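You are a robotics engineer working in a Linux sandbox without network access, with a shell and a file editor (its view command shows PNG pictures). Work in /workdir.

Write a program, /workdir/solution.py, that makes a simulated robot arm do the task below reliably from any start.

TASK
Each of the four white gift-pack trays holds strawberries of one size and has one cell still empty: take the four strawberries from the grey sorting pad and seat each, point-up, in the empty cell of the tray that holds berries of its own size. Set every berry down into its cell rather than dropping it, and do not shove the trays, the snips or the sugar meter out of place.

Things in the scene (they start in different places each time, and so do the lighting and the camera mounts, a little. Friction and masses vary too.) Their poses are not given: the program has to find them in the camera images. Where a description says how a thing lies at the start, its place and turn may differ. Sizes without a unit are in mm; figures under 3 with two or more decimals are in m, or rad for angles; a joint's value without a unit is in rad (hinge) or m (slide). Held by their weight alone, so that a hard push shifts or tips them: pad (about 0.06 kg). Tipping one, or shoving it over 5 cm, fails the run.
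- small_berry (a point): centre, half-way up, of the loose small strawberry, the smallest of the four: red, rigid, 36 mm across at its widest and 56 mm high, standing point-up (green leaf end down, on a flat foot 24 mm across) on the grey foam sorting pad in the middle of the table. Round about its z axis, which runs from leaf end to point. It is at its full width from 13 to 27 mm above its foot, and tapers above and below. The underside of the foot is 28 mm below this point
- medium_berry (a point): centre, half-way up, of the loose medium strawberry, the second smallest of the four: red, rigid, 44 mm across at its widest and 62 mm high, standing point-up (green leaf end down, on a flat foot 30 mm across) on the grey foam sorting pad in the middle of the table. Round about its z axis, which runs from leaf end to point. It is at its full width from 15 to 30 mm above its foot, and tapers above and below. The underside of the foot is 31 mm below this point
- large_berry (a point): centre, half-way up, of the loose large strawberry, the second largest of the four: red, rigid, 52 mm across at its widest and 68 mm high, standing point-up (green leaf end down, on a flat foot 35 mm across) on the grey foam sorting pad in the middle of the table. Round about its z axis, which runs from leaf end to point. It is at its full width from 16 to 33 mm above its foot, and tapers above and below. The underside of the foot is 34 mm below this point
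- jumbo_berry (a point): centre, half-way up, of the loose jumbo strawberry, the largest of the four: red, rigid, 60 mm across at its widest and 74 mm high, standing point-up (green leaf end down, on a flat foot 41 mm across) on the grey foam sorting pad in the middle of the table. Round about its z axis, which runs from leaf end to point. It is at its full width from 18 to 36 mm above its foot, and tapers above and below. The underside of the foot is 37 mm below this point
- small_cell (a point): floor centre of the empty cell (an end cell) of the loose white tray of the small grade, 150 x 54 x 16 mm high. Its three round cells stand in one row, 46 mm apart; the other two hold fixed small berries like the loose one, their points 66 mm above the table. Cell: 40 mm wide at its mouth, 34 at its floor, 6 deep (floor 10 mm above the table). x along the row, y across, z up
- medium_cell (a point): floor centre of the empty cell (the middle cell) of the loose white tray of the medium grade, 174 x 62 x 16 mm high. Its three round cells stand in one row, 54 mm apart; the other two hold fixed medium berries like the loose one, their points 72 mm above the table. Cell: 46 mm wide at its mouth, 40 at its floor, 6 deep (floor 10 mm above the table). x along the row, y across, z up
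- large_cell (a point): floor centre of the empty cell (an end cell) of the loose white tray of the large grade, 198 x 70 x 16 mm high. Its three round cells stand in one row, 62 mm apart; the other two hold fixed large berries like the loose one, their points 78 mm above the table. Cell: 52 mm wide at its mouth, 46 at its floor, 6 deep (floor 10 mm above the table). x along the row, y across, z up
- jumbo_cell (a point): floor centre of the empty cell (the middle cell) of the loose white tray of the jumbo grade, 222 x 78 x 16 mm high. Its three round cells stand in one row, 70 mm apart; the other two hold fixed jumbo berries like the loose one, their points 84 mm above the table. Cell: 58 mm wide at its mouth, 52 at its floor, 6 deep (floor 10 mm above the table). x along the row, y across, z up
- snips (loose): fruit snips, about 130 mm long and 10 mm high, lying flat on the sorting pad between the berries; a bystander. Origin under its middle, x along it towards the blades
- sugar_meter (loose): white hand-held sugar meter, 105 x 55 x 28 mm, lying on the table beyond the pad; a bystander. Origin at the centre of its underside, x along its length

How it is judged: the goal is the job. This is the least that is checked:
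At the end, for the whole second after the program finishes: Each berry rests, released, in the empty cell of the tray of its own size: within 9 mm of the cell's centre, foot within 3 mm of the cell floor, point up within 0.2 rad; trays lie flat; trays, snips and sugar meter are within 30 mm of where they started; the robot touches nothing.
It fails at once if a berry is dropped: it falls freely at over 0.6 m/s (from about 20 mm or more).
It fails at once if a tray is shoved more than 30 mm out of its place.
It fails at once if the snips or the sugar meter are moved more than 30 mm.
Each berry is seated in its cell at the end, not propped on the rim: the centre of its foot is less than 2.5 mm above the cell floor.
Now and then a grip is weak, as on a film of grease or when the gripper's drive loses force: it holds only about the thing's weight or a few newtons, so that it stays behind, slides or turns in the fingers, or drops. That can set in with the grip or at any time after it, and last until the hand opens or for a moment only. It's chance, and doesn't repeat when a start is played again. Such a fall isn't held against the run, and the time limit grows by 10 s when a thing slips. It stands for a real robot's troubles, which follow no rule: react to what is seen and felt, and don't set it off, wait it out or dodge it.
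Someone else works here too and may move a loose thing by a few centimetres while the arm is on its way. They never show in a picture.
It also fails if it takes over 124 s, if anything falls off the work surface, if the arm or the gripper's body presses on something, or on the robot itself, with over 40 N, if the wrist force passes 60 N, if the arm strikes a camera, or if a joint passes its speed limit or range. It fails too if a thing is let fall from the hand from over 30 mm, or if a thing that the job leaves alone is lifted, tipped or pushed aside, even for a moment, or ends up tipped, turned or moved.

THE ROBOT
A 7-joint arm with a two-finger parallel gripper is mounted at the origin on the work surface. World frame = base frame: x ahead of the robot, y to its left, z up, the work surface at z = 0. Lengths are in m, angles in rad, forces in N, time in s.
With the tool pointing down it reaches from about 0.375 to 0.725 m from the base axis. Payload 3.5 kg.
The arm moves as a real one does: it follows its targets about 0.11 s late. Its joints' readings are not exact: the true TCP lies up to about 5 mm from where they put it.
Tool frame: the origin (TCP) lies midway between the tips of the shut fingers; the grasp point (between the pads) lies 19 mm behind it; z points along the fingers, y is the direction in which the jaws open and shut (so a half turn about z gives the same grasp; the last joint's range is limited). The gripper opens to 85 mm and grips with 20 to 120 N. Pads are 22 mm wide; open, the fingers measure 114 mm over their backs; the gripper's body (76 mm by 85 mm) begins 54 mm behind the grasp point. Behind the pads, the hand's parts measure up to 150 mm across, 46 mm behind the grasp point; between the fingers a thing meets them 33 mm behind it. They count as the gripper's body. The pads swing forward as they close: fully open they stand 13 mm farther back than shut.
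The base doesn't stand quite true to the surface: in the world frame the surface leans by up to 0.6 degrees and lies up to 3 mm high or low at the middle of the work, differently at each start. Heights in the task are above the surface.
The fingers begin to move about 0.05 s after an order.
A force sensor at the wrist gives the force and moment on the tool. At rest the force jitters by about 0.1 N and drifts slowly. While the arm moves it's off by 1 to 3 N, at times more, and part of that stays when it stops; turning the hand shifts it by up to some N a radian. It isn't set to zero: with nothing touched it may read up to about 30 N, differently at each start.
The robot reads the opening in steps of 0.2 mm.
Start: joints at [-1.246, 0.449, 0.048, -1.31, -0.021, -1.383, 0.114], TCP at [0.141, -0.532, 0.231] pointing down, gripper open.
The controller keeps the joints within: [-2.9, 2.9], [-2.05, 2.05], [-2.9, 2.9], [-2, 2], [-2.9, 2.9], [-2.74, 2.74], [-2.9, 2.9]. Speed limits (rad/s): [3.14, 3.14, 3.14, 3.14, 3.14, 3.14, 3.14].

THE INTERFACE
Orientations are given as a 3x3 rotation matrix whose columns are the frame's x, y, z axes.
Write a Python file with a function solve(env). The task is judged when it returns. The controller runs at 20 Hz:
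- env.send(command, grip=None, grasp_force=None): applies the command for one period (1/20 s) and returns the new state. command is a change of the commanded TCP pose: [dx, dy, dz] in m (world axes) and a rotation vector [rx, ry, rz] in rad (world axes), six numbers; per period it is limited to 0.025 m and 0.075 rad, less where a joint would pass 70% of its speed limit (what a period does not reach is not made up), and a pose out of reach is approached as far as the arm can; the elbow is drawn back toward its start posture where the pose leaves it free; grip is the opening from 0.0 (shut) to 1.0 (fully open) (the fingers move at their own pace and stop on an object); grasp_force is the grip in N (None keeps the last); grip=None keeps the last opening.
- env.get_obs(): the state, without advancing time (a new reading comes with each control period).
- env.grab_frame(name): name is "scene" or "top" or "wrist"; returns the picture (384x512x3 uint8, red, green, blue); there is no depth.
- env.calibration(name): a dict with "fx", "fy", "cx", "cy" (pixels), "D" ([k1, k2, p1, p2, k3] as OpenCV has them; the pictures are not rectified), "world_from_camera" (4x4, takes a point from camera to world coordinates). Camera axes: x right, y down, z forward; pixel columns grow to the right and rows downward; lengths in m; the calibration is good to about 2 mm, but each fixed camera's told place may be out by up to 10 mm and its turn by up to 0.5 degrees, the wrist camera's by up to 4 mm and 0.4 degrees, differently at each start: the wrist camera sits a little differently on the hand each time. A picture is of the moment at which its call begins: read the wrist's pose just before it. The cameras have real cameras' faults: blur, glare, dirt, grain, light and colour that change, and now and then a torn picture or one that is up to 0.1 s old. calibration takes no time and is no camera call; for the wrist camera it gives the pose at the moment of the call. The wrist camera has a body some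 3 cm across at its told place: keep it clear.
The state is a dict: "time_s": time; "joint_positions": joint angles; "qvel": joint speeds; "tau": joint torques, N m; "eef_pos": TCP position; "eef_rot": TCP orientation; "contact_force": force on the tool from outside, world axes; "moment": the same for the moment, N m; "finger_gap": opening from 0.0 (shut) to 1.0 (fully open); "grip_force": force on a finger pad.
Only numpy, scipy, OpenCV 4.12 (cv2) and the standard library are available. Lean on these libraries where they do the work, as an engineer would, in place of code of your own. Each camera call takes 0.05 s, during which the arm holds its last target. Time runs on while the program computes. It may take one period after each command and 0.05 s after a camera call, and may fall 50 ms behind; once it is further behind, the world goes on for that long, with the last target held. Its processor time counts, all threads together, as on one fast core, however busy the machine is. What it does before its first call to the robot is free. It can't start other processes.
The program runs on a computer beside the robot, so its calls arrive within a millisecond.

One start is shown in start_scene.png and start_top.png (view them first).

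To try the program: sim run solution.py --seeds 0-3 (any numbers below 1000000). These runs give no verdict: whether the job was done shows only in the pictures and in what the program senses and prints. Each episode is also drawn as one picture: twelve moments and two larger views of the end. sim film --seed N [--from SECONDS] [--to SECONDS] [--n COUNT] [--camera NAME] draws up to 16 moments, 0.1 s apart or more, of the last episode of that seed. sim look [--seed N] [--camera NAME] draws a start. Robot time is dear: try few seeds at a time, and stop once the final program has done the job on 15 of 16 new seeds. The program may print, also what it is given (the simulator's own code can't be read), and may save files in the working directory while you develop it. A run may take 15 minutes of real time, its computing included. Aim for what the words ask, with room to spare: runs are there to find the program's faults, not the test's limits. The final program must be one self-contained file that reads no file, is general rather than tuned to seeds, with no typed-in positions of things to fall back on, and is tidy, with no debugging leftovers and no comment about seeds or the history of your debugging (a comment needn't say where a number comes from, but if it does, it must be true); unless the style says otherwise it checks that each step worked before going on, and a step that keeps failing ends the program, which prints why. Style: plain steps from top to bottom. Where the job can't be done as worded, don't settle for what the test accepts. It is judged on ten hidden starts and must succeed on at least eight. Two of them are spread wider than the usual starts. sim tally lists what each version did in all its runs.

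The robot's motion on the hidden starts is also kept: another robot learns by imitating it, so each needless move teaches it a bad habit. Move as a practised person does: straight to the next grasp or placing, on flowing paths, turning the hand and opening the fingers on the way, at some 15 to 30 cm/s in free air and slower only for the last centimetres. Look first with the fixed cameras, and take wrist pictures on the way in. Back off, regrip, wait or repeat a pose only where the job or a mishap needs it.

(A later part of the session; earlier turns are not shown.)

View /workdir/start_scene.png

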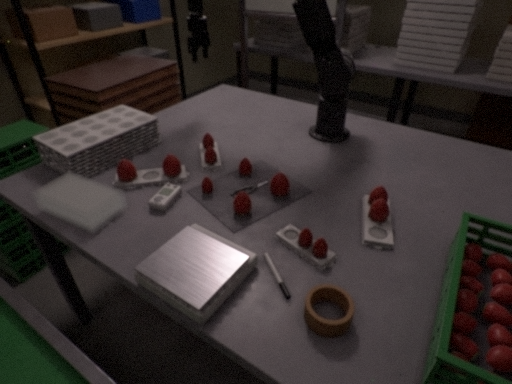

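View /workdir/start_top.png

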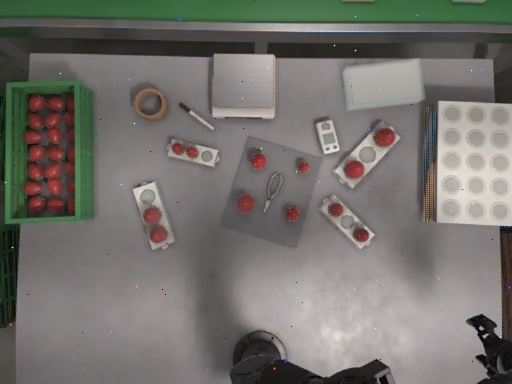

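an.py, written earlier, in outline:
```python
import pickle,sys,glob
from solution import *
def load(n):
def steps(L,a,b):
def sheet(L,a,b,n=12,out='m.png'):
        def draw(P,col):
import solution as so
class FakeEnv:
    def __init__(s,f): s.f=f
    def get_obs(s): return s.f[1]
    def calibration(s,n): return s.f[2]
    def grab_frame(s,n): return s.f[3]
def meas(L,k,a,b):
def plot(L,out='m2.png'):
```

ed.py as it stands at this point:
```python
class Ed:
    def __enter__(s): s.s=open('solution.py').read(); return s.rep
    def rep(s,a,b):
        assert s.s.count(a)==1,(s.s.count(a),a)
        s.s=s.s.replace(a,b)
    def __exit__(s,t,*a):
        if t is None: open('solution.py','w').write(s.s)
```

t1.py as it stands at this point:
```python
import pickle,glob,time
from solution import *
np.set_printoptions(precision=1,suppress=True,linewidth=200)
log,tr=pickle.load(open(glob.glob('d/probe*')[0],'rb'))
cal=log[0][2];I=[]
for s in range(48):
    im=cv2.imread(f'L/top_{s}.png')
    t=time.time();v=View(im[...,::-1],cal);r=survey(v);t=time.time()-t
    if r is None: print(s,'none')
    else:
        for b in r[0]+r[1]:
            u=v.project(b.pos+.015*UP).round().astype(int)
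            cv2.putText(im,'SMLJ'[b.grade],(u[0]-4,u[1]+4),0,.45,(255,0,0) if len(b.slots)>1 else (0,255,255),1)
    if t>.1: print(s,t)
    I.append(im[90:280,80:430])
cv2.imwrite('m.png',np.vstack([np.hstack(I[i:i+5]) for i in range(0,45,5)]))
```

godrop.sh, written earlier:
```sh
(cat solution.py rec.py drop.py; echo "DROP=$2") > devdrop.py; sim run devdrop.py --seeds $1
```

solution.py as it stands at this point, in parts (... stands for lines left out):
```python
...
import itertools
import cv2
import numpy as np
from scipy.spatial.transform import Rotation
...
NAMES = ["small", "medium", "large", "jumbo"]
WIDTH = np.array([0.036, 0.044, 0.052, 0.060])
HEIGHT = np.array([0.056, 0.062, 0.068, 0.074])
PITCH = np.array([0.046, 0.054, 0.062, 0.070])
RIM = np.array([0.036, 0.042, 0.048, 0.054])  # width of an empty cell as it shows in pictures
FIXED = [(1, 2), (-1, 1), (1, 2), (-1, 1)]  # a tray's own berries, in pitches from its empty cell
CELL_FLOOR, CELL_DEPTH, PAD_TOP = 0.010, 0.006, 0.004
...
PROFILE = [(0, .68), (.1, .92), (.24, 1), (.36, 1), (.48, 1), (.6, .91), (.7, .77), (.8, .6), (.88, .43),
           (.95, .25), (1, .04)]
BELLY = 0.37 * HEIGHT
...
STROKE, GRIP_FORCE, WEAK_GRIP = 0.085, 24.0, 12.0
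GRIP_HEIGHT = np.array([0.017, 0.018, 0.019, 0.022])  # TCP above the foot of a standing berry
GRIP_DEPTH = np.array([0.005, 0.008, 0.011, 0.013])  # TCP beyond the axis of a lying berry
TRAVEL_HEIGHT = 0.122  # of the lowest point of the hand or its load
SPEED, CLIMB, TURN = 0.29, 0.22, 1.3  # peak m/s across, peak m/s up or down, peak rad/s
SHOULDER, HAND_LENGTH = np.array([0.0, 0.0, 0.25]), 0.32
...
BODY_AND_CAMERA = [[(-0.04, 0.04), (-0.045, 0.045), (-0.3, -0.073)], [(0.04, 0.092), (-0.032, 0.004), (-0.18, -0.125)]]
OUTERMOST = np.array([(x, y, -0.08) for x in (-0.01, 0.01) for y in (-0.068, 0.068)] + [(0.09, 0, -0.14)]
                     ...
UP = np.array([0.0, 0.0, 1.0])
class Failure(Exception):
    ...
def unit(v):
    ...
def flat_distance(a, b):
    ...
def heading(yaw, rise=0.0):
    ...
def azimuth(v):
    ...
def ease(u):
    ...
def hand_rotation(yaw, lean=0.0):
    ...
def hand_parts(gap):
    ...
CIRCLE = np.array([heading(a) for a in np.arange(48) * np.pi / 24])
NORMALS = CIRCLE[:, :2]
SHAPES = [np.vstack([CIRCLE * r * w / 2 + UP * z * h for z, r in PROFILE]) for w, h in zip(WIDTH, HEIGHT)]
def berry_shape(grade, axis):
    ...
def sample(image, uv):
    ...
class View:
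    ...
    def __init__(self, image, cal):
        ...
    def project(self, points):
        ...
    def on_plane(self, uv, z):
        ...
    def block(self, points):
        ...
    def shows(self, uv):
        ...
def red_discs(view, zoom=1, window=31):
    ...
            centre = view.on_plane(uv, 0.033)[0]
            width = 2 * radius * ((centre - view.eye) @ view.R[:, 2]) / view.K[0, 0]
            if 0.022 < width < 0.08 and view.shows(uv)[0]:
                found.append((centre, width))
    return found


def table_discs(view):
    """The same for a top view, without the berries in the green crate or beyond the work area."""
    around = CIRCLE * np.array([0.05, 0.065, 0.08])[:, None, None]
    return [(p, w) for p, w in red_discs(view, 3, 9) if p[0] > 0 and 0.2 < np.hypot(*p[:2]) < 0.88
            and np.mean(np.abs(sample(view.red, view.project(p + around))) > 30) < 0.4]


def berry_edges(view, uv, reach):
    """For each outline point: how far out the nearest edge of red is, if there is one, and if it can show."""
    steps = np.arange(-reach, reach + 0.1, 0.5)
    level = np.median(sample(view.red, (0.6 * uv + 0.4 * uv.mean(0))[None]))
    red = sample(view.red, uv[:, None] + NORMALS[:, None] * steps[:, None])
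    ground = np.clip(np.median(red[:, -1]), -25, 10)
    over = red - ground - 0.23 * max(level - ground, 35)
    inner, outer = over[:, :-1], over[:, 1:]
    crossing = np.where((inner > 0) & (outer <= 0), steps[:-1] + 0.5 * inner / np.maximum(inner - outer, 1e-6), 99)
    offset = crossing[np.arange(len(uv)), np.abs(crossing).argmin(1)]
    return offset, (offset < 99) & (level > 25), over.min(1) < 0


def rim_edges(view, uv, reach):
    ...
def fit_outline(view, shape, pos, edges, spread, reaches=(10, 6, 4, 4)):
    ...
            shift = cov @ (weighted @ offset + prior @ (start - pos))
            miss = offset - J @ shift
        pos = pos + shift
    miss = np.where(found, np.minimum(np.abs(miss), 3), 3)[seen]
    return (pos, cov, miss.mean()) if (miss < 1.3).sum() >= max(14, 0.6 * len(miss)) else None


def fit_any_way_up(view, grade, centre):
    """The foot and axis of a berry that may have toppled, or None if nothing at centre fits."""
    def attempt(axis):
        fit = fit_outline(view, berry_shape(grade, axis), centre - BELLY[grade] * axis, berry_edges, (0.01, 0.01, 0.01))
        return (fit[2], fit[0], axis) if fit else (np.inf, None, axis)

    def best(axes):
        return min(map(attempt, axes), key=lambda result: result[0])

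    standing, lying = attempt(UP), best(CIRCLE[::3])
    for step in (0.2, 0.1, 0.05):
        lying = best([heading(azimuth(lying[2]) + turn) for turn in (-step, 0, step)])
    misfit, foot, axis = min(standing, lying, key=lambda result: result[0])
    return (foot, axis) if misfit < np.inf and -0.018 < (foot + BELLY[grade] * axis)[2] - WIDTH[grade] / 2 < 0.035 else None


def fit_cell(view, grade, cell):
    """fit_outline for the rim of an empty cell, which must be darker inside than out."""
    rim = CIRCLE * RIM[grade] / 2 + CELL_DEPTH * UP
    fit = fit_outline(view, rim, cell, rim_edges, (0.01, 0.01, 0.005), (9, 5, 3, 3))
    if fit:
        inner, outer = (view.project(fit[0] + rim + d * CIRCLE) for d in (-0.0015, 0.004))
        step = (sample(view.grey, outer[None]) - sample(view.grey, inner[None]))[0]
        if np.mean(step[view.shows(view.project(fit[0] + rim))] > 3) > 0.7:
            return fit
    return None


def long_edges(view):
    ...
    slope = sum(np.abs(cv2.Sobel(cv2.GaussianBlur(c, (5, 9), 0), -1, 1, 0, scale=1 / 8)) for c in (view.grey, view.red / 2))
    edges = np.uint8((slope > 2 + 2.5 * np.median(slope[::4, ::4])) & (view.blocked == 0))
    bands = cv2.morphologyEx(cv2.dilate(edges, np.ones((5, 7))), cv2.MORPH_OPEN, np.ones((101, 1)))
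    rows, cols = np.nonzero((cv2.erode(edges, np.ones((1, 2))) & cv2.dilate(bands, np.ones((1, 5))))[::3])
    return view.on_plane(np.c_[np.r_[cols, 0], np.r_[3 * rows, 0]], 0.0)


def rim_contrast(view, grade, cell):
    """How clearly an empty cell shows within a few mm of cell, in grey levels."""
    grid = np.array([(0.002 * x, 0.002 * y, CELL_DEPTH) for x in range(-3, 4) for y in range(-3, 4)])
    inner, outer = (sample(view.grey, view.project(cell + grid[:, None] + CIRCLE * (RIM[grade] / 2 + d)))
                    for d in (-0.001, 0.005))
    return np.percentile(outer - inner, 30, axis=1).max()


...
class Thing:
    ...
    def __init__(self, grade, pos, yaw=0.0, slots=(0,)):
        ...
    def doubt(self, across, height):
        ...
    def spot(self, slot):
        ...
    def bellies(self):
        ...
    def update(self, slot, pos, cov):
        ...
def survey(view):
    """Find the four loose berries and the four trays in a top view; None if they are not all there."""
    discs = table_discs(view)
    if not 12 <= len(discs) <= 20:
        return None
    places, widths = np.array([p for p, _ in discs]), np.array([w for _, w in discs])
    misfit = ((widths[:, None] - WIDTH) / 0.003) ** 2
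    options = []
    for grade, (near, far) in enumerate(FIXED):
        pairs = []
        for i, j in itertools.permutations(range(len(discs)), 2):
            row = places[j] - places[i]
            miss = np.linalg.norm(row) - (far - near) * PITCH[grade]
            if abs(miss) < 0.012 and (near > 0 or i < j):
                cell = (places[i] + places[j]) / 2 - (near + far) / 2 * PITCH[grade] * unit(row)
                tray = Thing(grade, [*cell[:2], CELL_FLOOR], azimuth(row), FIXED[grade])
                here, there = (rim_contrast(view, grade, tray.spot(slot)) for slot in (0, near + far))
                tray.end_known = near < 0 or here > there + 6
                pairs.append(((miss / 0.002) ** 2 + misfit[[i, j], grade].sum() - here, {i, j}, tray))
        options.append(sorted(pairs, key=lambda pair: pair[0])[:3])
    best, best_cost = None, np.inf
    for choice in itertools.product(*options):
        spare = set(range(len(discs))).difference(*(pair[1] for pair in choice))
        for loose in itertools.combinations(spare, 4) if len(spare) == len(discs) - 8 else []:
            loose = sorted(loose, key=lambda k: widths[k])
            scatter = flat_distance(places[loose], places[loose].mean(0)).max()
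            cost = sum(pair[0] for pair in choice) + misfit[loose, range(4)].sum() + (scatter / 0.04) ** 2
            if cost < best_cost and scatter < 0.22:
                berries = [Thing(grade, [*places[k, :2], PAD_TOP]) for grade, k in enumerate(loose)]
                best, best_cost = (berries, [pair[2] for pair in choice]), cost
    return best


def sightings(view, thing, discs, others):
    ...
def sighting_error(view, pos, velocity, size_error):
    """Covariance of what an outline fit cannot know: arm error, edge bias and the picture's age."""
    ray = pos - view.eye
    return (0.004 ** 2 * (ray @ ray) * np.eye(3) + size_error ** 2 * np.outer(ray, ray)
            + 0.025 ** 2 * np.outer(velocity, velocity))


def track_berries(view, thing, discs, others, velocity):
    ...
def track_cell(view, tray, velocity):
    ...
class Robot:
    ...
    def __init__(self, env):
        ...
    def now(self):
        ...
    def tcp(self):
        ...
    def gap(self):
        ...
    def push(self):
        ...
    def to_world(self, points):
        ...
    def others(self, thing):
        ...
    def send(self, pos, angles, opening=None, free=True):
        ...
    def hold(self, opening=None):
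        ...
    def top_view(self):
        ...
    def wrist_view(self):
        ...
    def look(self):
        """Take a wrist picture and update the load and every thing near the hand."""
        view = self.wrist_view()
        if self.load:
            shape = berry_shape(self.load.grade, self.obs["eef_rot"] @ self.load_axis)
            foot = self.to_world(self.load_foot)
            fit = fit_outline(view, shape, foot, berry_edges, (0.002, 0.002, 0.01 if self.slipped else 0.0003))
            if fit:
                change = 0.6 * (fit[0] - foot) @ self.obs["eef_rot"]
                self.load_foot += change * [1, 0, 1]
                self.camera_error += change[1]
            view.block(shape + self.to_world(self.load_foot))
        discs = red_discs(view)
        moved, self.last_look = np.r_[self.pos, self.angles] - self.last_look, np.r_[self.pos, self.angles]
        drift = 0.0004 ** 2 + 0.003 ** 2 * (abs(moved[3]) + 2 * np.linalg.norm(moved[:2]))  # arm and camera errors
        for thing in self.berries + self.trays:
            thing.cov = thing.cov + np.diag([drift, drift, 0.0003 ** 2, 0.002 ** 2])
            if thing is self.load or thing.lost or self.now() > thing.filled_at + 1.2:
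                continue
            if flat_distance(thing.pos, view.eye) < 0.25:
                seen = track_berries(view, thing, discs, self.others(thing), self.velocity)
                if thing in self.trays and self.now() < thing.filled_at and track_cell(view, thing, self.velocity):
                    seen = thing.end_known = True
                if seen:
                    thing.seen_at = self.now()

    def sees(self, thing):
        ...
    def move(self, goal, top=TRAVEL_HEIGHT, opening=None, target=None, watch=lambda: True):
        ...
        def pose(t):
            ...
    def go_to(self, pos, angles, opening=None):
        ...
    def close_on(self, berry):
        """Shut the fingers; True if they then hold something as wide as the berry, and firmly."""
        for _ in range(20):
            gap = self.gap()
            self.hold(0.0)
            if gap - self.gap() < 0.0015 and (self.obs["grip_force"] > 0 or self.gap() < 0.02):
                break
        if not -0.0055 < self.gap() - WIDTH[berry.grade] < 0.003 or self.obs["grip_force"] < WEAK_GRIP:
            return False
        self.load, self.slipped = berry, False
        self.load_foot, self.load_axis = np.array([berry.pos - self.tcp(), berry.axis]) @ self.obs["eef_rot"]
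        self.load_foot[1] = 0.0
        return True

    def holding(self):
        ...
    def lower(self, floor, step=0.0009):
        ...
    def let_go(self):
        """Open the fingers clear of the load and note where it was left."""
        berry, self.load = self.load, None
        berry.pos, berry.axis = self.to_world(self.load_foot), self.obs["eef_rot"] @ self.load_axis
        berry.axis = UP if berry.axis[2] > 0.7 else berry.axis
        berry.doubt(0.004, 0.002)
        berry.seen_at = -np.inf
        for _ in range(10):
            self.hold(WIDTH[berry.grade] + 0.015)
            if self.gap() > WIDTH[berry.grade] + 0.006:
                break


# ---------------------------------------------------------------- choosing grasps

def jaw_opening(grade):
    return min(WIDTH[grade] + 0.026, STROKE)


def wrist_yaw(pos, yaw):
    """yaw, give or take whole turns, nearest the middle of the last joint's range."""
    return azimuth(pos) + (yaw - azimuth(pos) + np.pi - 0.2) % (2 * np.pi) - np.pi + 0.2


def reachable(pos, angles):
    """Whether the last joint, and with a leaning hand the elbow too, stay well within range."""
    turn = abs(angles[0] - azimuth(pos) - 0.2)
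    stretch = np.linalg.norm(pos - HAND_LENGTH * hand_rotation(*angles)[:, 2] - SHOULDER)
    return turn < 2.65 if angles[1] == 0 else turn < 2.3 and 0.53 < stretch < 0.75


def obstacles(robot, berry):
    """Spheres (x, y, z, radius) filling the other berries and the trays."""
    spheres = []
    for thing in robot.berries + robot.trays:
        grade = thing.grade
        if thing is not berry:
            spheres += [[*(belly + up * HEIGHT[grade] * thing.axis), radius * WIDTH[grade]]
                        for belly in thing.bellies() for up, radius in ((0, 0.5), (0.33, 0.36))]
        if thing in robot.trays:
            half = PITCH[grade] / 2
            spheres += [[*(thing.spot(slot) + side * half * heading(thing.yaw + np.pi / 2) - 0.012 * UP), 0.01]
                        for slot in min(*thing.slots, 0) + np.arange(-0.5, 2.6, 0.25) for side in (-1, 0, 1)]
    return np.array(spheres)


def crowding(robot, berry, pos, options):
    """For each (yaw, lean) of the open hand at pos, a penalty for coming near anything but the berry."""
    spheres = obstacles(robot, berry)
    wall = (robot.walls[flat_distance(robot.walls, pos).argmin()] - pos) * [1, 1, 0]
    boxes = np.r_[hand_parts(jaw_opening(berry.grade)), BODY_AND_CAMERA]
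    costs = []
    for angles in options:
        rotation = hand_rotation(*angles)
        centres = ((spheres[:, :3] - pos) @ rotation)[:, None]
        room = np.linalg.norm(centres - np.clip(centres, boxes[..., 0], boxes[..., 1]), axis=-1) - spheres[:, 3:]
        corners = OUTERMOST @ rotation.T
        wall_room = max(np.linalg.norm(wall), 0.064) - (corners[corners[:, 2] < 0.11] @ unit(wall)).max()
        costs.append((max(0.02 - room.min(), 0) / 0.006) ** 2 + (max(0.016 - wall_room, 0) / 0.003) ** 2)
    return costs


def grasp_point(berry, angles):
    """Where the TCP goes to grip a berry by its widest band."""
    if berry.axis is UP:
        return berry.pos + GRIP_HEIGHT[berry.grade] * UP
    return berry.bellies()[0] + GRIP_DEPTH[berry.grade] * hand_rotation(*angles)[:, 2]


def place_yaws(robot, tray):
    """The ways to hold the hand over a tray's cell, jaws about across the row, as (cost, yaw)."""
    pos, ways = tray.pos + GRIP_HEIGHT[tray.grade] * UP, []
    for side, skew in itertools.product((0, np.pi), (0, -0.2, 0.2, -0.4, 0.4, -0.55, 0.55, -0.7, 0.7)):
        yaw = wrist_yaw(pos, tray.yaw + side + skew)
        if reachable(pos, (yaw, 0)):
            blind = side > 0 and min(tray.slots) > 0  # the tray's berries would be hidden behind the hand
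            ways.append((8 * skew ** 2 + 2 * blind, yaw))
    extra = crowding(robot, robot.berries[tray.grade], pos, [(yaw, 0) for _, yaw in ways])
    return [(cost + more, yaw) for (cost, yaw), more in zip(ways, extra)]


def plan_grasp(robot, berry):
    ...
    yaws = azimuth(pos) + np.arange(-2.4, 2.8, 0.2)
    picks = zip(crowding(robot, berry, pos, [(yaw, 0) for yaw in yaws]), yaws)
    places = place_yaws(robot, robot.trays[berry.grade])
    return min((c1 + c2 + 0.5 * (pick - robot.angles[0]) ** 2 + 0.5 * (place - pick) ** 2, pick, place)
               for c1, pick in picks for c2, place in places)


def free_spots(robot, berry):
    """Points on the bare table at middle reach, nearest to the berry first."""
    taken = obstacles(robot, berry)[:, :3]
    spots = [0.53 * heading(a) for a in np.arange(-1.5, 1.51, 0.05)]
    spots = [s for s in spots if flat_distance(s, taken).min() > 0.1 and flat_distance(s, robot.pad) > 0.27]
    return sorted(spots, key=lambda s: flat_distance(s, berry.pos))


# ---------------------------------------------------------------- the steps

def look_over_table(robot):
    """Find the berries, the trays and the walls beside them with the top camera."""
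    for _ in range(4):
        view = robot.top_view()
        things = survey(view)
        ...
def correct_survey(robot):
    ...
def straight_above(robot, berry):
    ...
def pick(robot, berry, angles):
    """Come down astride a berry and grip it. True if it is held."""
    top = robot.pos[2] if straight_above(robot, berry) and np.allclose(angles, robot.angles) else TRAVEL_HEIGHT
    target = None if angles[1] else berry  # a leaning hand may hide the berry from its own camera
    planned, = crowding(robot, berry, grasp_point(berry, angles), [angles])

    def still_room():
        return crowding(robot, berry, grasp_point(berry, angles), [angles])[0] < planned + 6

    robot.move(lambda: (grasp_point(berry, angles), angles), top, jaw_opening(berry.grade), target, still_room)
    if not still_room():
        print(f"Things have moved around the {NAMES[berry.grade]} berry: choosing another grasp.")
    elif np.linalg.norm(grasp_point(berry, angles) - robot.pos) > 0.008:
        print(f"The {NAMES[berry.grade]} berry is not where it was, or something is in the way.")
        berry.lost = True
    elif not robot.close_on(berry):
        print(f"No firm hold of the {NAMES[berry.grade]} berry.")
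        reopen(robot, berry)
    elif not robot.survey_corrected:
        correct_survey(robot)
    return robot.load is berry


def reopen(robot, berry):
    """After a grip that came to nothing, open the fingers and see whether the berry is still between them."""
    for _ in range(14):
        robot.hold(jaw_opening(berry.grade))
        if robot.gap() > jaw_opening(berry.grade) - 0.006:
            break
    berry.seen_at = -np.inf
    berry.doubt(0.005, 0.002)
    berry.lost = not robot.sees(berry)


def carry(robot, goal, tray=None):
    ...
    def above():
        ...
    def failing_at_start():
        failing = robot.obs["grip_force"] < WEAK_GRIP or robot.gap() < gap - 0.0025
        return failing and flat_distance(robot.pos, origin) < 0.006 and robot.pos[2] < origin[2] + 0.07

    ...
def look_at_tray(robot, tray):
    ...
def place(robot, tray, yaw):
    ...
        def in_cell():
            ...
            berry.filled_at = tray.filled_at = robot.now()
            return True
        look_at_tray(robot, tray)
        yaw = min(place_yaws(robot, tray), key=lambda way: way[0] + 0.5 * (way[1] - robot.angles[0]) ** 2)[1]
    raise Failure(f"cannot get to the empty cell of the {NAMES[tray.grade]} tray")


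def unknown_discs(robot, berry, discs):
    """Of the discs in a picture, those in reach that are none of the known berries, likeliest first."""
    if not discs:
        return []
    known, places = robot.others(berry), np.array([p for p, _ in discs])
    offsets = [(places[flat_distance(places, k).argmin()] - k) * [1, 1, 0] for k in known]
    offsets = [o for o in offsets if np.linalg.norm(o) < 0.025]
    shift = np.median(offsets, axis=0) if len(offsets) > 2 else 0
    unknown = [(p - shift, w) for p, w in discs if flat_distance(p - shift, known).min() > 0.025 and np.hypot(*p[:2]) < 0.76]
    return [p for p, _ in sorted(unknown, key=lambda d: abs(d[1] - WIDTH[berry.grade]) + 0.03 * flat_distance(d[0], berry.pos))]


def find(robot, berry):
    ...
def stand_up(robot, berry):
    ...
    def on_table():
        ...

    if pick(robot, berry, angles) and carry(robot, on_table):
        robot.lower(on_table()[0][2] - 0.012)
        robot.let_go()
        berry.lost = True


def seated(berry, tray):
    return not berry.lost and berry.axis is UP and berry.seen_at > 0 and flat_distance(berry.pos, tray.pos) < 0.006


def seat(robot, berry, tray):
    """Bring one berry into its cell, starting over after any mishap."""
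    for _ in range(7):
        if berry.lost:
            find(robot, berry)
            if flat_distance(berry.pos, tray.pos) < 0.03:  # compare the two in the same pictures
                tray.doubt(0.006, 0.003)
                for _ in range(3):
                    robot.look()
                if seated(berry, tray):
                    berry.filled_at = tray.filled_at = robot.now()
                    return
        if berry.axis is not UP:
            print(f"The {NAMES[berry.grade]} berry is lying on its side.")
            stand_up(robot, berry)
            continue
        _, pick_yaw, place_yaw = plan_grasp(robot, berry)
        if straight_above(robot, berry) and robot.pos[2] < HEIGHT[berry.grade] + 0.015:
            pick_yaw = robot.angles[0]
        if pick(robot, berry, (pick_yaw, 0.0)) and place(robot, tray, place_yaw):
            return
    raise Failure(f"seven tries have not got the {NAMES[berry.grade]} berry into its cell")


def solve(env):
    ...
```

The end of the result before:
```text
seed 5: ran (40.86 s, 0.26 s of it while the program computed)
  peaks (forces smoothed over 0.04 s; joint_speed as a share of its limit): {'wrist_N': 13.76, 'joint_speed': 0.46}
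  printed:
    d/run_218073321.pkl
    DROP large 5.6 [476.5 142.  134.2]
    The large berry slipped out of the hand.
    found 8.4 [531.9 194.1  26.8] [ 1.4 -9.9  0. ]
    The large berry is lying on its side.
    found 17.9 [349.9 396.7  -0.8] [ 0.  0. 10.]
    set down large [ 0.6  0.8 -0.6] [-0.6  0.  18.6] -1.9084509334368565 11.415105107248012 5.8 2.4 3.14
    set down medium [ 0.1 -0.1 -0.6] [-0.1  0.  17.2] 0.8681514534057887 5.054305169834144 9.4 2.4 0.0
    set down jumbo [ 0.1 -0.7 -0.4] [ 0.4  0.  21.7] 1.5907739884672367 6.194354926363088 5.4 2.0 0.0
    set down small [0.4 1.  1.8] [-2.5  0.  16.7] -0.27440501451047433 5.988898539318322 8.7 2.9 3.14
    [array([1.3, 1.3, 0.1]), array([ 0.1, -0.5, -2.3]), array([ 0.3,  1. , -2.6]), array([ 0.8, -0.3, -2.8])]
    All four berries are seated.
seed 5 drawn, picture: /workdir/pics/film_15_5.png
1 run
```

```bash
cd /workdir; sh godrop.sh 16-19 "{1:.8,4:100,7:.25}" | grep -v "set down"; python3 an.py 4
```

```text
seed 16: ran (63.24 s, 0.24 s of it while the program computed)
  peaks (forces smoothed over 0.04 s; joint_speed as a share of its limit): {'wrist_N': 3.95, 'joint_speed': 0.25}
  printed:
    d/run_218307356.pkl
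    DROP small 5.5 [565.9 131.9 134.4]
    The small berry slipped out of the hand.
    Stopped: cannot find the small berry at rest within reach.
seed 17: ran (65.02 s, 0.32 s of it while the program computed)
  peaks (forces smoothed over 0.04 s; joint_speed as a share of its limit): {'wrist_N': 7.68, 'joint_speed': 0.41}
  printed:
    d/run_218307303.pkl
    DROP jumbo 5.65 [ 609.7 -232.1  133.6]
    The jumbo berry slipped out of the hand.
    Stopped: cannot find the jumbo berry at rest within reach.
seed 18: ran (14.51 s, 0.16 s of it while the program computed)
  peaks (forces smoothed over 0.04 s; joint_speed as a share of its limit): {'wrist_N': 12.75, 'joint_speed': 0.41}
  printed:
    d/run_218307442.pkl
    DROP jumbo 5.7083 [ 592.9 -271.3  134.4]
    The jumbo berry slipped out of the hand.
    found 7.1583 [ 612.6 -338.6   43.9] [ 7.7 -6.3  0. ]
    The jumbo berry is lying on its side.
    The jumbo berry is not where it was, or something is in the way.
    Stopped: cannot find the jumbo berry at rest within reach.
seed 19: ran (64.78 s, 0.17 s of it while the program computed)
  peaks (forces smoothed over 0.04 s; joint_speed as a share of its limit): {'wrist_N': 8.71, 'joint_speed': 0.46}
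  printed:
    d/run_218307188.pkl
    DROP jumbo 5.5 [ 590.4 -275.5  133.6]
    The jumbo berry slipped out of the hand.
    Stopped: cannot find the jumbo berry at rest within reach.
seed 16 drawn, picture: /workdir/pics/film_19_16.png
seed 17 drawn, picture: /workdir/pics/film_19_17.png
seed 18 drawn, picture: /workdir/pics/film_19_18.png
seed 19 drawn, picture: /workdir/pics/film_19_19.png
4 run
d/run_218307188.pkl
  jump t=5.40 thing 4 12mm last seen 5.25 [  8.7 -22.3   1.5]
  jump t=5.40 thing 7 9mm last seen 5.25 [  8.7 -22.3   1.5]
  jump t=30.40 thing 4 13mm last seen 24.55 [-10.  -16.6   0.1]
  first sight off median [ 1.5  2.3  2.6  1.7 12.9 12.3  1.3 20.2]
  weak [] q4 -1.92 -0.59 q7 -0.02 1.85 bias [4.3 2.2 2.7] cpu 41
d/run_218307303.pkl
  jump t=41.46 thing 0 12mm last seen 35.61 [ 8.7 16.9 -0.2]
  jump t=41.46 thing 1 13mm last seen 35.61 [ 8.7 16.9 -0.2]
  jump t=41.46 thing 2 9mm last seen 35.61 [ 8.7 16.9 -0.2]
  jump t=41.46 thing 5 15mm last seen 35.61 [ 8.7 16.9 -0.2]
  jump t=41.61 thing 1 8mm last seen 41.46 [3.8 8.6 0.2]
  jump t=41.76 thing 5 14mm last seen 41.46 [2.4 9.8 0.3]
  jump t=48.66 thing 0 11mm last seen 42.81 [ 8.7 16.9 -0.2]
  jump t=48.66 thing 1 12mm last seen 42.81 [ 8.7 16.9 -0.2]
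  jump t=48.66 thing 2 9mm last seen 42.81 [ 8.7 16.9 -0.2]
  jump t=48.66 thing 5 14mm last seen 42.81 [ 8.7 16.9 -0.2]
  jump t=48.81 thing 1 9mm last seen 48.66 [3.8 8.6 0.2]
  jump t=48.96 thing 5 14mm last seen 48.66 [2.4 9.8 0.3]
  first sight off median [2.  4.  0.7 4.  1.8 3.4 7.1 8.1]
  weak [] q4 -1.96 -0.64 q7 -0.02 2.09 bias [4.4 2.1 3.9] cpu 44
d/run_218307356.pkl
  jump t=21.60 thing 6 15mm last seen 15.75 [-5.9 17.5 -0.2]
  jump t=61.20 thing 1 13mm last seen 55.35 [  6.3 -17.5   0.1]
  jump t=61.20 thing 2 10mm last seen 55.35 [  6.3 -17.5   0.1]
  jump t=61.20 thing 3 12mm last seen 55.35 [  6.3 -17.5   0.1]
  jump t=61.20 thing 5 11mm last seen 55.35 [  6.3 -17.5   0.1]
  jump t=61.20 thing 7 9mm last seen 55.35 [  6.3 -17.5   0.1]
  first sight off median [0.6 1.8 5.3 5.2 2.4 2.4 1.5 5.1]
  weak [] q4 -1.9 -0.75 q7 -0.02 1.04 bias [2.4 1.9 2.7] cpu 46
d/run_218307442.pkl
  jump t=7.21 thing 3 20mm last seen 3.66 [ 0.  -0.2  0.2]
  first sight off median [ 3.8  4.8  3.9  1.4  3.8  3.8 15.1 15.1]
  weak [] q4 -1.87 -0.62 q7 0.11 1.58 bias [4.  2.7 3.4] cpu 39
```

```bash
cd /workdir; python3 -c "
from an import *
R=[]
for n in ('218307356','218307303','218307442','218307188'):
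    L=load(n);W=[f for f in L['frames'] if f[0]=='wrist' and f[1]['time_s']>6];T=[f for f in L['frames'] if f[0]=='top']
    print([round(f[1]['time_s'],1) for f in W[:12]],len(T))
    a=min(W,key=lambda f:abs(f[1]['time_s']-6.9));b=min(W,key=lambda f:abs(f[1]['time_s']-(11.5 if n=='218307442' else 7.3)))
    R.append(np.hstack([a[3],b[3],T[-1][3] if n=='218307442' else T[7][3]])[...,::-1])
cv2.imwrite('m.png',np.vstack(R))"
```

View /workdir/m.png

```text
[6.1, 6.2, 6.4, 6.5, 6.7, 6.8, 7.5, 7.7, 7.8, 8.1, 8.2, 8.4] 48
[6.2, 6.4, 6.5, 6.7, 6.8, 7.2, 7.4, 7.5, 9.2, 9.3, 9.5, 9.6] 51
[6.0, 6.3, 6.5, 6.6, 6.8, 7.0, 7.2, 7.2, 7.3, 7.3, 7.5, 7.7] 3
[6.1, 6.2, 6.4, 6.5, 6.7, 7.0, 7.2, 7.3, 8.9, 9.1, 9.2, 9.4] 51
```

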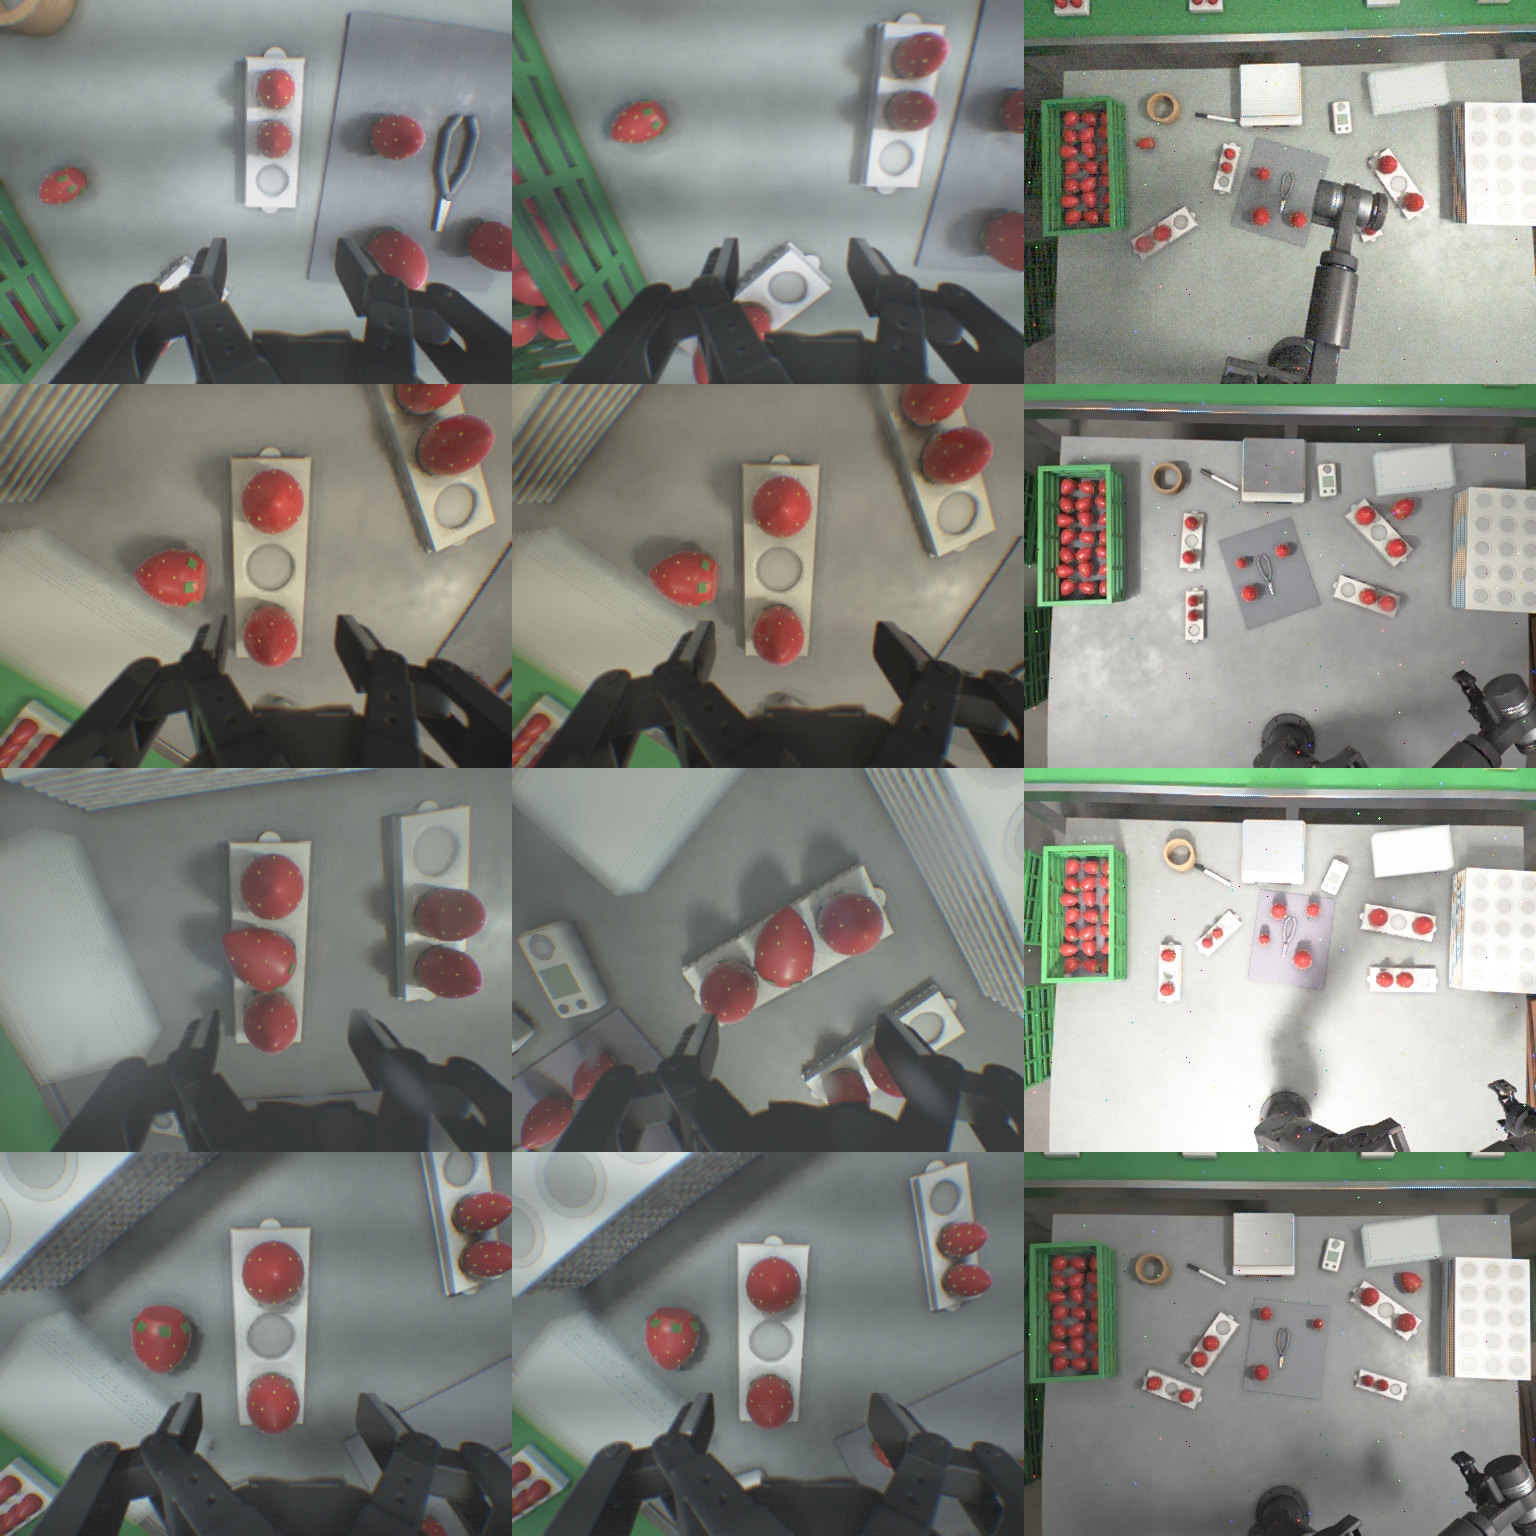

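```bash
cd /workdir; python3 - <<'E'
from ed import Ed
s=open('solution.py').read()
def cut(a,b,new):
    global s
    i=s.index(a);j=s.index(b,i);s=s[:i]+new+s[j:]
cut('def fit_any_way_up','def rim_contrast' if s.index('def rim_contrast')<s.index('def fit_cell') else 'def fit_cell','''def fit_any_way_up(view, grade, centre, rises):
    """The foot and axis of a berry at centre that stands, or lies with its point raised by one of rises."""
    def attempt(axis):
        fit = fit_outline(view, berry_shape(grade, axis), centre - BELLY[grade] * axis, berry_edges, (0.01, 0.01, 0.01))
        return (fit[2] + 0.2 * (0 < axis[2] < 1), fit[0], axis) if fit else (np.inf, None, axis)

    def best(axes):
        return min(map(attempt, axes), key=lambda result: result[0])

    axis = best(heading(yaw, rise) for yaw in np.arange(16) * np.pi / 8 for rise in rises)[2]
    for step in (0.2, 0.1, 0.05):
        axis = best(heading(azimuth(axis) + turn, np.arcsin(axis[2])) for turn in (-step, 0, step))[2]
    misfit, foot, axis = best([UP, axis])
    plausible = misfit < np.inf and -0.018 < foot[2] + berry_shape(grade, axis)[:, 2].min() < 0.04
    return (foot, axis) if plausible else None


''')
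cut('def table_discs','def berry_edges','''def outside_crate(view, discs):
    """The discs in the work area that are not hemmed in by green and red, as those in the crate are."""
    around = CIRCLE * np.array([0.05, 0.065, 0.08])[:, None, None]
    return [(p, w) for p, w in discs if p[0] > 0 and 0.2 < np.hypot(*p[:2]) < 0.95
            and np.mean(np.abs(sample(view.red, view.project(p + around))) > 30) < 0.45]


''')
cut('def jaw_opening','def wrist_yaw','''def span(berry, angles):
    """The limits of a berry along the jaw axis, relative to its foot."""
    across = berry_shape(berry.grade, berry.axis) @ hand_rotation(*angles)[:, 1]
    return np.array([across.min(), across.max()])


def jaw_opening(berry, angles):
    return min(np.ptp(span(berry, angles)) + 0.026, STROKE)


''')
cut('def reachable','def obstacles','''def wrist_allows(pos, angles):
    return abs(angles[0] - azimuth(pos) - 0.2) < (2.3 if angles[1] else 2.65)


def elbow_allows(pos, angles):
    stretch = np.linalg.norm(pos - HAND_LENGTH * hand_rotation(*angles)[:, 2] - SHOULDER)
    return (0.52 if angles[1] else 0.4) < stretch < 0.75


''')
cut('''    return berry.bellies()[0] + GRIP_DEPTH''','def place_yaws','''    _, jaws, fingers = hand_rotation(*angles).T
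    off_centre = span(berry, angles).mean() - BELLY[berry.grade] * berry.axis @ jaws
    return berry.bellies()[0] + off_centre * jaws + GRIP_DEPTH[berry.grade] * fingers


''')
cut('def free_spots','# ---------------------------------------------------------------- the steps','''def plan_rescue(robot, berry):
    """How to grip a fallen berry: the hand's (yaw, lean), and its lean when it sets the berry down.

    Best is to lean towards the berry's point, since leaning the other way then stands it up.
    Failing that, any grasp with room will do to fetch the berry to where that can be done.
    """
    ways = []
    if abs(berry.axis[2]) < 0.2:
        ways += [(0.8 - lean, azimuth(side * berry.axis), side * lean, side * (lean - np.pi / 2))
                 for side in (1, -1) for lean in (0.8, 0.65)]
    ways += [(4 + 3 * abs(lean) + 6 * abs(np.sin(turn)), azimuth(berry.axis) + turn, lean, 0.0)
             for turn in np.arange(12) * np.pi / 6 for lean in (0.0, -0.3, 0.3, -0.6, 0.6)]
    choices = []
    for cost, yaw, lean, final_lean in ways:
        angles = (wrist_yaw(berry.pos, yaw), lean)
        pos = grasp_point(berry, angles)
        if wrist_allows(pos, angles) and elbow_allows(pos, angles):
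            cost += crowding(robot, berry, pos, [angles])[0] + 0.2 * abs(angles[0] - robot.angles[0])
            choices.append((cost, angles, final_lean))
    if not choices:
        raise Failure(f"the {NAMES[berry.grade]} berry lies out of reach")
    return min(choices)[1:]


def plan_set_down(robot, berry, yaw, final_lean):
    """The nearest clear spot on the bare table for a berry gripped at yaw, and the hand's (yaw, lean) there."""
    taken, choices = obstacles(robot, berry)[:, :3], []
    for bearing in np.arange(-1.5, 1.51, 0.1):
        spot = 0.53 * heading(bearing)
        if flat_distance(spot, taken).min() > 0.1 and flat_distance(spot, robot.pad) > 0.27:
            for side in (-1, 1):  # the berry's axis, and so any lean, goes across the arm's reach
                angles = (wrist_yaw(spot, yaw - azimuth(berry.axis) + bearing + side * np.pi / 2), final_lean)
                if wrist_allows(spot, angles) and crowding(robot, berry, spot + 0.02 * UP, [angles])[0] < 0.5:
                    choices.append((flat_distance(spot, berry.pos) + 0.1 * abs(angles[0] - yaw), bearing, angles))
    if not choices:
        raise Failure(f"there is no room to stand the {NAMES[berry.grade]} berry up")
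    _, bearing, angles = min(choices)
    return 0.53 * heading(bearing), angles


''')
cut('def unknown_discs','def seated','''def unknown_discs(robot, berry, view, discs):
    """Of the discs in a picture, those that are none of the known berries, likeliest first."""
    if not discs:
        return []
    known, places = robot.others(berry), np.array([p for p, _ in discs])
    offsets = [(places[flat_distance(places, k).argmin()] - k) * [1, 1, 0] for k in known]
    offsets = [o for o in offsets if np.linalg.norm(o) < 0.025]
    shift = np.median(offsets, axis=0) if len(offsets) > 2 else 0
    unknown = [(abs(w - WIDTH[berry.grade]) + 0.03 * flat_distance(p, berry.pos), p - shift)
               for p, w in outside_crate(view, discs) if flat_distance(p - shift, known).min() > 0.025]
    return [p for _, p in sorted(unknown, key=lambda entry: entry[0])]


def spot_berry(robot, berry):
    """Roughly where a lost berry is: from the top camera, with the arm moved aside if it hides it."""
    for last_chance in (False, True):
        view = robot.top_view()
        guesses = unknown_discs(robot, berry, view, red_discs(view, 3, 9))
        if guesses:
            return guesses[0]
        if not last_chance:
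            side = azimuth(berry.pos) - np.copysign(0.7, berry.pos[1])
            robot.go_to(0.5 * heading(side) + 0.2 * UP, (side, 0.0))
    raise Failure(f"the {NAMES[berry.grade]} berry is nowhere to be seen")


def find(robot, berry):
    """Search for a berry that is not where it should be, and see how it has come to rest."""
    robot.go_to(np.r_[robot.pos[:2], 0.15], (robot.angles[0], 0.0), STROKE)
    slots, last = np.array([tray.spot(s) for tray in robot.trays for s in (0, *tray.slots)]), None
    for _ in range(14):
        view = robot.wrist_view()
        near = unknown_discs(robot, berry, view, red_discs(view))
        guess = near[0] if near else spot_berry(robot, berry)
        over = np.clip(np.hypot(*guess[:2]), 0.45, 0.72) * heading(azimuth(guess)) + 0.15 * UP
        pose = None
        if near and flat_distance(over, robot.pos) < 0.09:
            propped = flat_distance(guess, slots).min() < 0.06
            pose = fit_any_way_up(view, berry.grade, guess, (0, 0.5, 0.9) if propped else (0,))
        if pose and last and np.linalg.norm(pose[0] - last[0]) < 0.005:
            berry.pos, berry.axis = pose
            berry.doubt(0.004, 0.004)
            berry.lost, berry.on_pad, berry.seen_at = False, False, robot.now()
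            return
        last = pose
        if not pose:
            robot.go_to(over, (np.clip(robot.angles[0], azimuth(over) - 1.5, azimuth(over) + 1.5), 0.0))
        for _ in range(3):
            robot.hold()
    raise Failure(f"cannot make out how the {NAMES[berry.grade]} berry lies")


def rescue(robot, berry):
    """Take a fallen berry to a clear spot on the table, and set it down there standing if that can be done."""
    grip, final_lean = plan_rescue(robot, berry)
    spot, end = plan_set_down(robot, berry, grip[0], final_lean)
    table = np.mean([tray.pos[2] for tray in robot.trays]) - CELL_FLOOR

    def on_table():
        rotation = hand_rotation(*end)
        lowest = berry_shape(berry.grade, rotation @ robot.load_axis)[:, 2].min()
        return spot + (table - lowest) * UP - rotation @ robot.load_foot, end

    if pick(robot, berry, grip) and carry(robot, on_table):
        robot.lower(on_table()[0][2] - 0.015)
        robot.let_go()
        berry.lost = True


''')
open('solution.py','w').write(s)
with Ed() as rep:
    rep("discs = table_discs(view)","discs = outside_crate(view, red_discs(view, 3, 9))")
    rep("0.025 ** 2 * np.outer","0.032 ** 2 * np.outer")
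    rep("""                self.load_foot += change * [1, 0, 1]
                self.camera_error += change[1]
""","""                if self.load.axis is UP:  # the jaws centre it, so a sideways offset is the camera's
                    self.camera_error, change[1] = self.camera_error + change[1], 0.0
                self.load_foot += change
""")
    rep("""        self.load_foot[1] = 0.0
""","""        if berry.axis is UP:
            self.load_foot[1] = 0.0
""")
    rep("""        if not -0.0055 < self.gap() - WIDTH[berry.grade] < 0.003 or self.obs["grip_force"] < WEAK_GRIP:
""","""        widest = WIDTH[berry.grade] if berry.axis is UP else HEIGHT[berry.grade]
        if not WIDTH[berry.grade] - 0.0055 < self.gap() < widest + 0.003 or self.obs["grip_force"] < WEAK_GRIP:
""")
    rep("""        for _ in range(10):
            self.hold(WIDTH[berry.grade] + 0.015)
            if self.gap() > WIDTH[berry.grade] + 0.006:
                break
""","""        self.open_to(max(self.gap(), WIDTH[berry.grade] - 0.002) + 0.017)

    def open_to(self, opening):
        for _ in range(14):
            self.hold(opening)
            if self.gap() > min(opening, STROKE) - 0.007:
                break
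""")
    rep("""    for _ in range(14):
        robot.hold(jaw_opening(berry.grade))
        if robot.gap() > jaw_opening(berry.grade) - 0.006:
            break
""","""    robot.open_to(jaw_opening(berry, robot.angles))
""")
    rep("hand_parts(jaw_opening(berry.grade))","hand_parts(jaw_opening(berry, options[0]))")
    rep("top, jaw_opening(berry.grade), target","top, jaw_opening(berry, angles), target")
    rep("if reachable(pos, (yaw, 0)):","if wrist_allows(pos, (yaw, 0)):")
    rep("target = None if angles[1] else berry  # a leaning hand may hide the berry from its own camera","target = berry if berry.axis is UP else None  # a fallen berry has just been looked at")
    rep("or robot.gap() < gap - 0.0025","or robot.slipped and robot.gap() < gap - 0.0025")
    rep("""        if berry.axis is not UP:
            print(f"The {NAMES[berry.grade]} berry is lying on its side.")
            stand_up(robot, berry)
""","""        if berry.axis is not UP or np.hypot(*berry.pos[:2]) > 0.77:
            print(f"The {NAMES[berry.grade]} berry has fallen over or is too far out.")
            rescue(robot, berry)
""")
    rep("    for _ in range(7):\n        if berry.lost","    for _ in range(8):\n        if berry.lost")
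    rep("seven tries","eight tries")
E
python3 t1.py; python3 - <<'E'
from an import *
import time
for n,g in (('218307356',0),('218307303',3),('218307442',3),('218307188',3)):
    L=load(n);T=[f for f in L['frames'] if f[0]=='top'];r=Robot(FakeEnv(T[0]));look_over_table(r)
    for f in [f for f in L['frames'] if f[0]=='wrist' and 6.7<f[1]['time_s']<12][::4]:
        s=min(L['states'],key=lambda s:abs(s['t']-f[1]['time_s']))
        for t,(p,y,_) in zip(r.berries+r.trays,s['things']): t.pos,t.yaw=p,y
        r.env=FakeEnv(f);v=r.wrist_view();b=r.berries[g];b.lost=True;u=unknown_discs(r,b,v,red_discs(v))
        if u:
            t0=time.process_time();p=fit_any_way_up(v,g,u[0],(0,.5,.9) if g==3 else (0,));t1=time.process_time()
            if p:
                b.pos,b.axis=p;pl=plan_rescue(r,b);sd=plan_set_down(r,b,pl[0][0],pl[1])
                print(n,round(f[1]['time_s'],1),len(u),p[0]*1000,p[1]*10,np.r_[pl[0],pl[1]],sd[0]*1000,np.array(sd[1]),round(t1-t0,2),round(time.process_time()-t1,2))
            else: print(n,round(f[1]['time_s'],1),u[0]*1000,None)
    if len(T)>3: r.env=FakeEnv(T[7]);print(' top',spot_berry(r,b)*1000)
E
(cat solution.py; cat <<'E'
def solve(env):
    np.set_printoptions(precision=2,suppress=True)
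    r=Robot(env); r.look=lambda: r.hold()
    for rad,turn,z in ((.42,0,.03),(.39,0,.03),(.39,2,.03),(.39,-1.5,.03),(.375,0,.03),(.74,0,.03),(.76,0,.03)):
        az=-1.25; p=rad*heading(az)+z*UP
        r.move(lambda:(p,(az+turn,0.)))
        for _ in range(4): r.send(r.pos,r.angles)
        print(rad,turn,(r.tcp()-p)*1000,r.bias*1000,Rotation.from_matrix(r.obs['eef_rot']@hand_rotation(az+turn).T).as_rotvec(),r.obs['joint_positions'])
E
) > reach.py; sim run reach.py --seeds 1
```

```text
218307356 6.8 1 [623.6 420.4  25.8] [-3.4  9.4  0. ] [-1.2  0.3  0. ] [192. 494.   0.] [-0.4  0. ] 0.03 0.09
218307356 8.1 1 [691.9 438.8  23.9] [-1.5  9.9  0. ] [ 1.2 -0.6  0. ] [192. 494.   0.] [2.2 0. ] 0.04 0.06
218307356 8.7 1 [704.5 440.1  24.6] [-1. 10.  0.] [ 1.1 -0.6  0. ] [192. 494.   0.] [2.2 0. ] 0.03 0.06
 top [695.3 455.2  33. ]
218307303 6.8 1 [ 707.9 -333.4   33.4] [ 5.9 -8.   0. ] [-0.9 -0.3  0. ] [ 329.5 -415.2    0. ] [-2.5  0. ] 0.08 0.07
 top [ 729.4 -357.3   33. ]
218307442 6.8 1 [ 609.7 -339.6   41. ] [ 7.7 -6.3  0. ] [-1.2  0.   0. ] [ 286.4 -446.     0. ] [0. 0.] 0.08 0.11
218307442 7.3 1 [ 610.1 -338.9   20.4] [ 7.7 -4.2  4.8] [-1.5  0.   0. ] [ 286.4 -446.     0. ] [-0.5  0. ] 0.08 0.1
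218307442 8.4 1 [ 639.8 -379.9   16.6] [-3.4  9.4  0. ] [-1.8  0.   0. ] [ 286.4 -446.     0. ] [-3.1  0. ] 0.08 0.12
218307442 9.0 1 [ 609.8 -335.4   40.7] [ 7.1 -7.1  0. ] [-1.3  0.   0. ] [ 286.4 -446.     0. ] [0. 0.] 0.08 0.12
218307442 9.7 1 [ 609.9 -338.6   37.4] [ 7.4 -6.7  0. ] [-1.3  0.   0. ] [ 286.4 -446.     0. ] [0. 0.] 0.14 0.19
218307442 10.4 [ 635.4 -356.    33. ] None
218307442 11.2 [ 635.  -356.4   33. ] None
218307188 7.0 1 [ 718.  -434.7    4.4] [2.4 5.7 7.8] [-1.4 -0.6  0. ] [ 240.4 -472.3    0. ] [-2.1  0. ] 0.13 0.1
 top [ 727.5 -410.8   33. ]
seed 1: ran (20.1 s)
  peaks (forces smoothed over 0.04 s; joint_speed as a share of its limit): {'wrist_N': 4.24, 'joint_speed': 0.55}
  printed:
    0.42 0 [0.13 0.61 1.69] [ 0.96  0.54 -0.87] [-0.  0. -0.] [-1.06  0.44 -0.08 -1.97  0.05 -0.73  0.09]
    0.39 0 [0.28 0.15 0.61] [ 0.85  0.62 -1.08] [-0.  0. -0.] [-0.85  0.46 -0.32 -2.    0.21 -0.72 -0.05]
    0.39 2 [-0.13  0.03  1.08] [-0.23  0.8  -1.4 ] [-0. -0.  0.] [-0.85  0.46 -0.32 -2.    0.22 -0.72 -2.06]
    0.39 -1.5 [-0.04  0.04 -0.05] [ 0.33  0.44 -1.4 ] [0. 0. 0.] [-0.53  0.73 -0.83 -1.87  0.7  -0.86  1.03]
    0.375 0 [-0.23  0.1   0.03] [ 0.13  0.55 -1.44] [-0.  0.  0.] [-0.68  0.53 -0.55 -1.98  0.4  -0.74 -0.21]
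    0.74 0 [-0.42  0.05 -1.13] [-0.01 -0.16 -1.39] [0. 0. 0.] [-1.17  1.14 -0.03 -0.63  0.03 -1.37  0.06]
    0.76 0 [-0.77  0.    0.04] [ 0.1  -0.16 -0.81] [-0.  0.  0.] [-1.21  1.19  0.12 -0.5  -0.12 -1.45  0.1 ]
seed 1 drawn, picture: /workdir/pics/film_20_1.png
1 run
```

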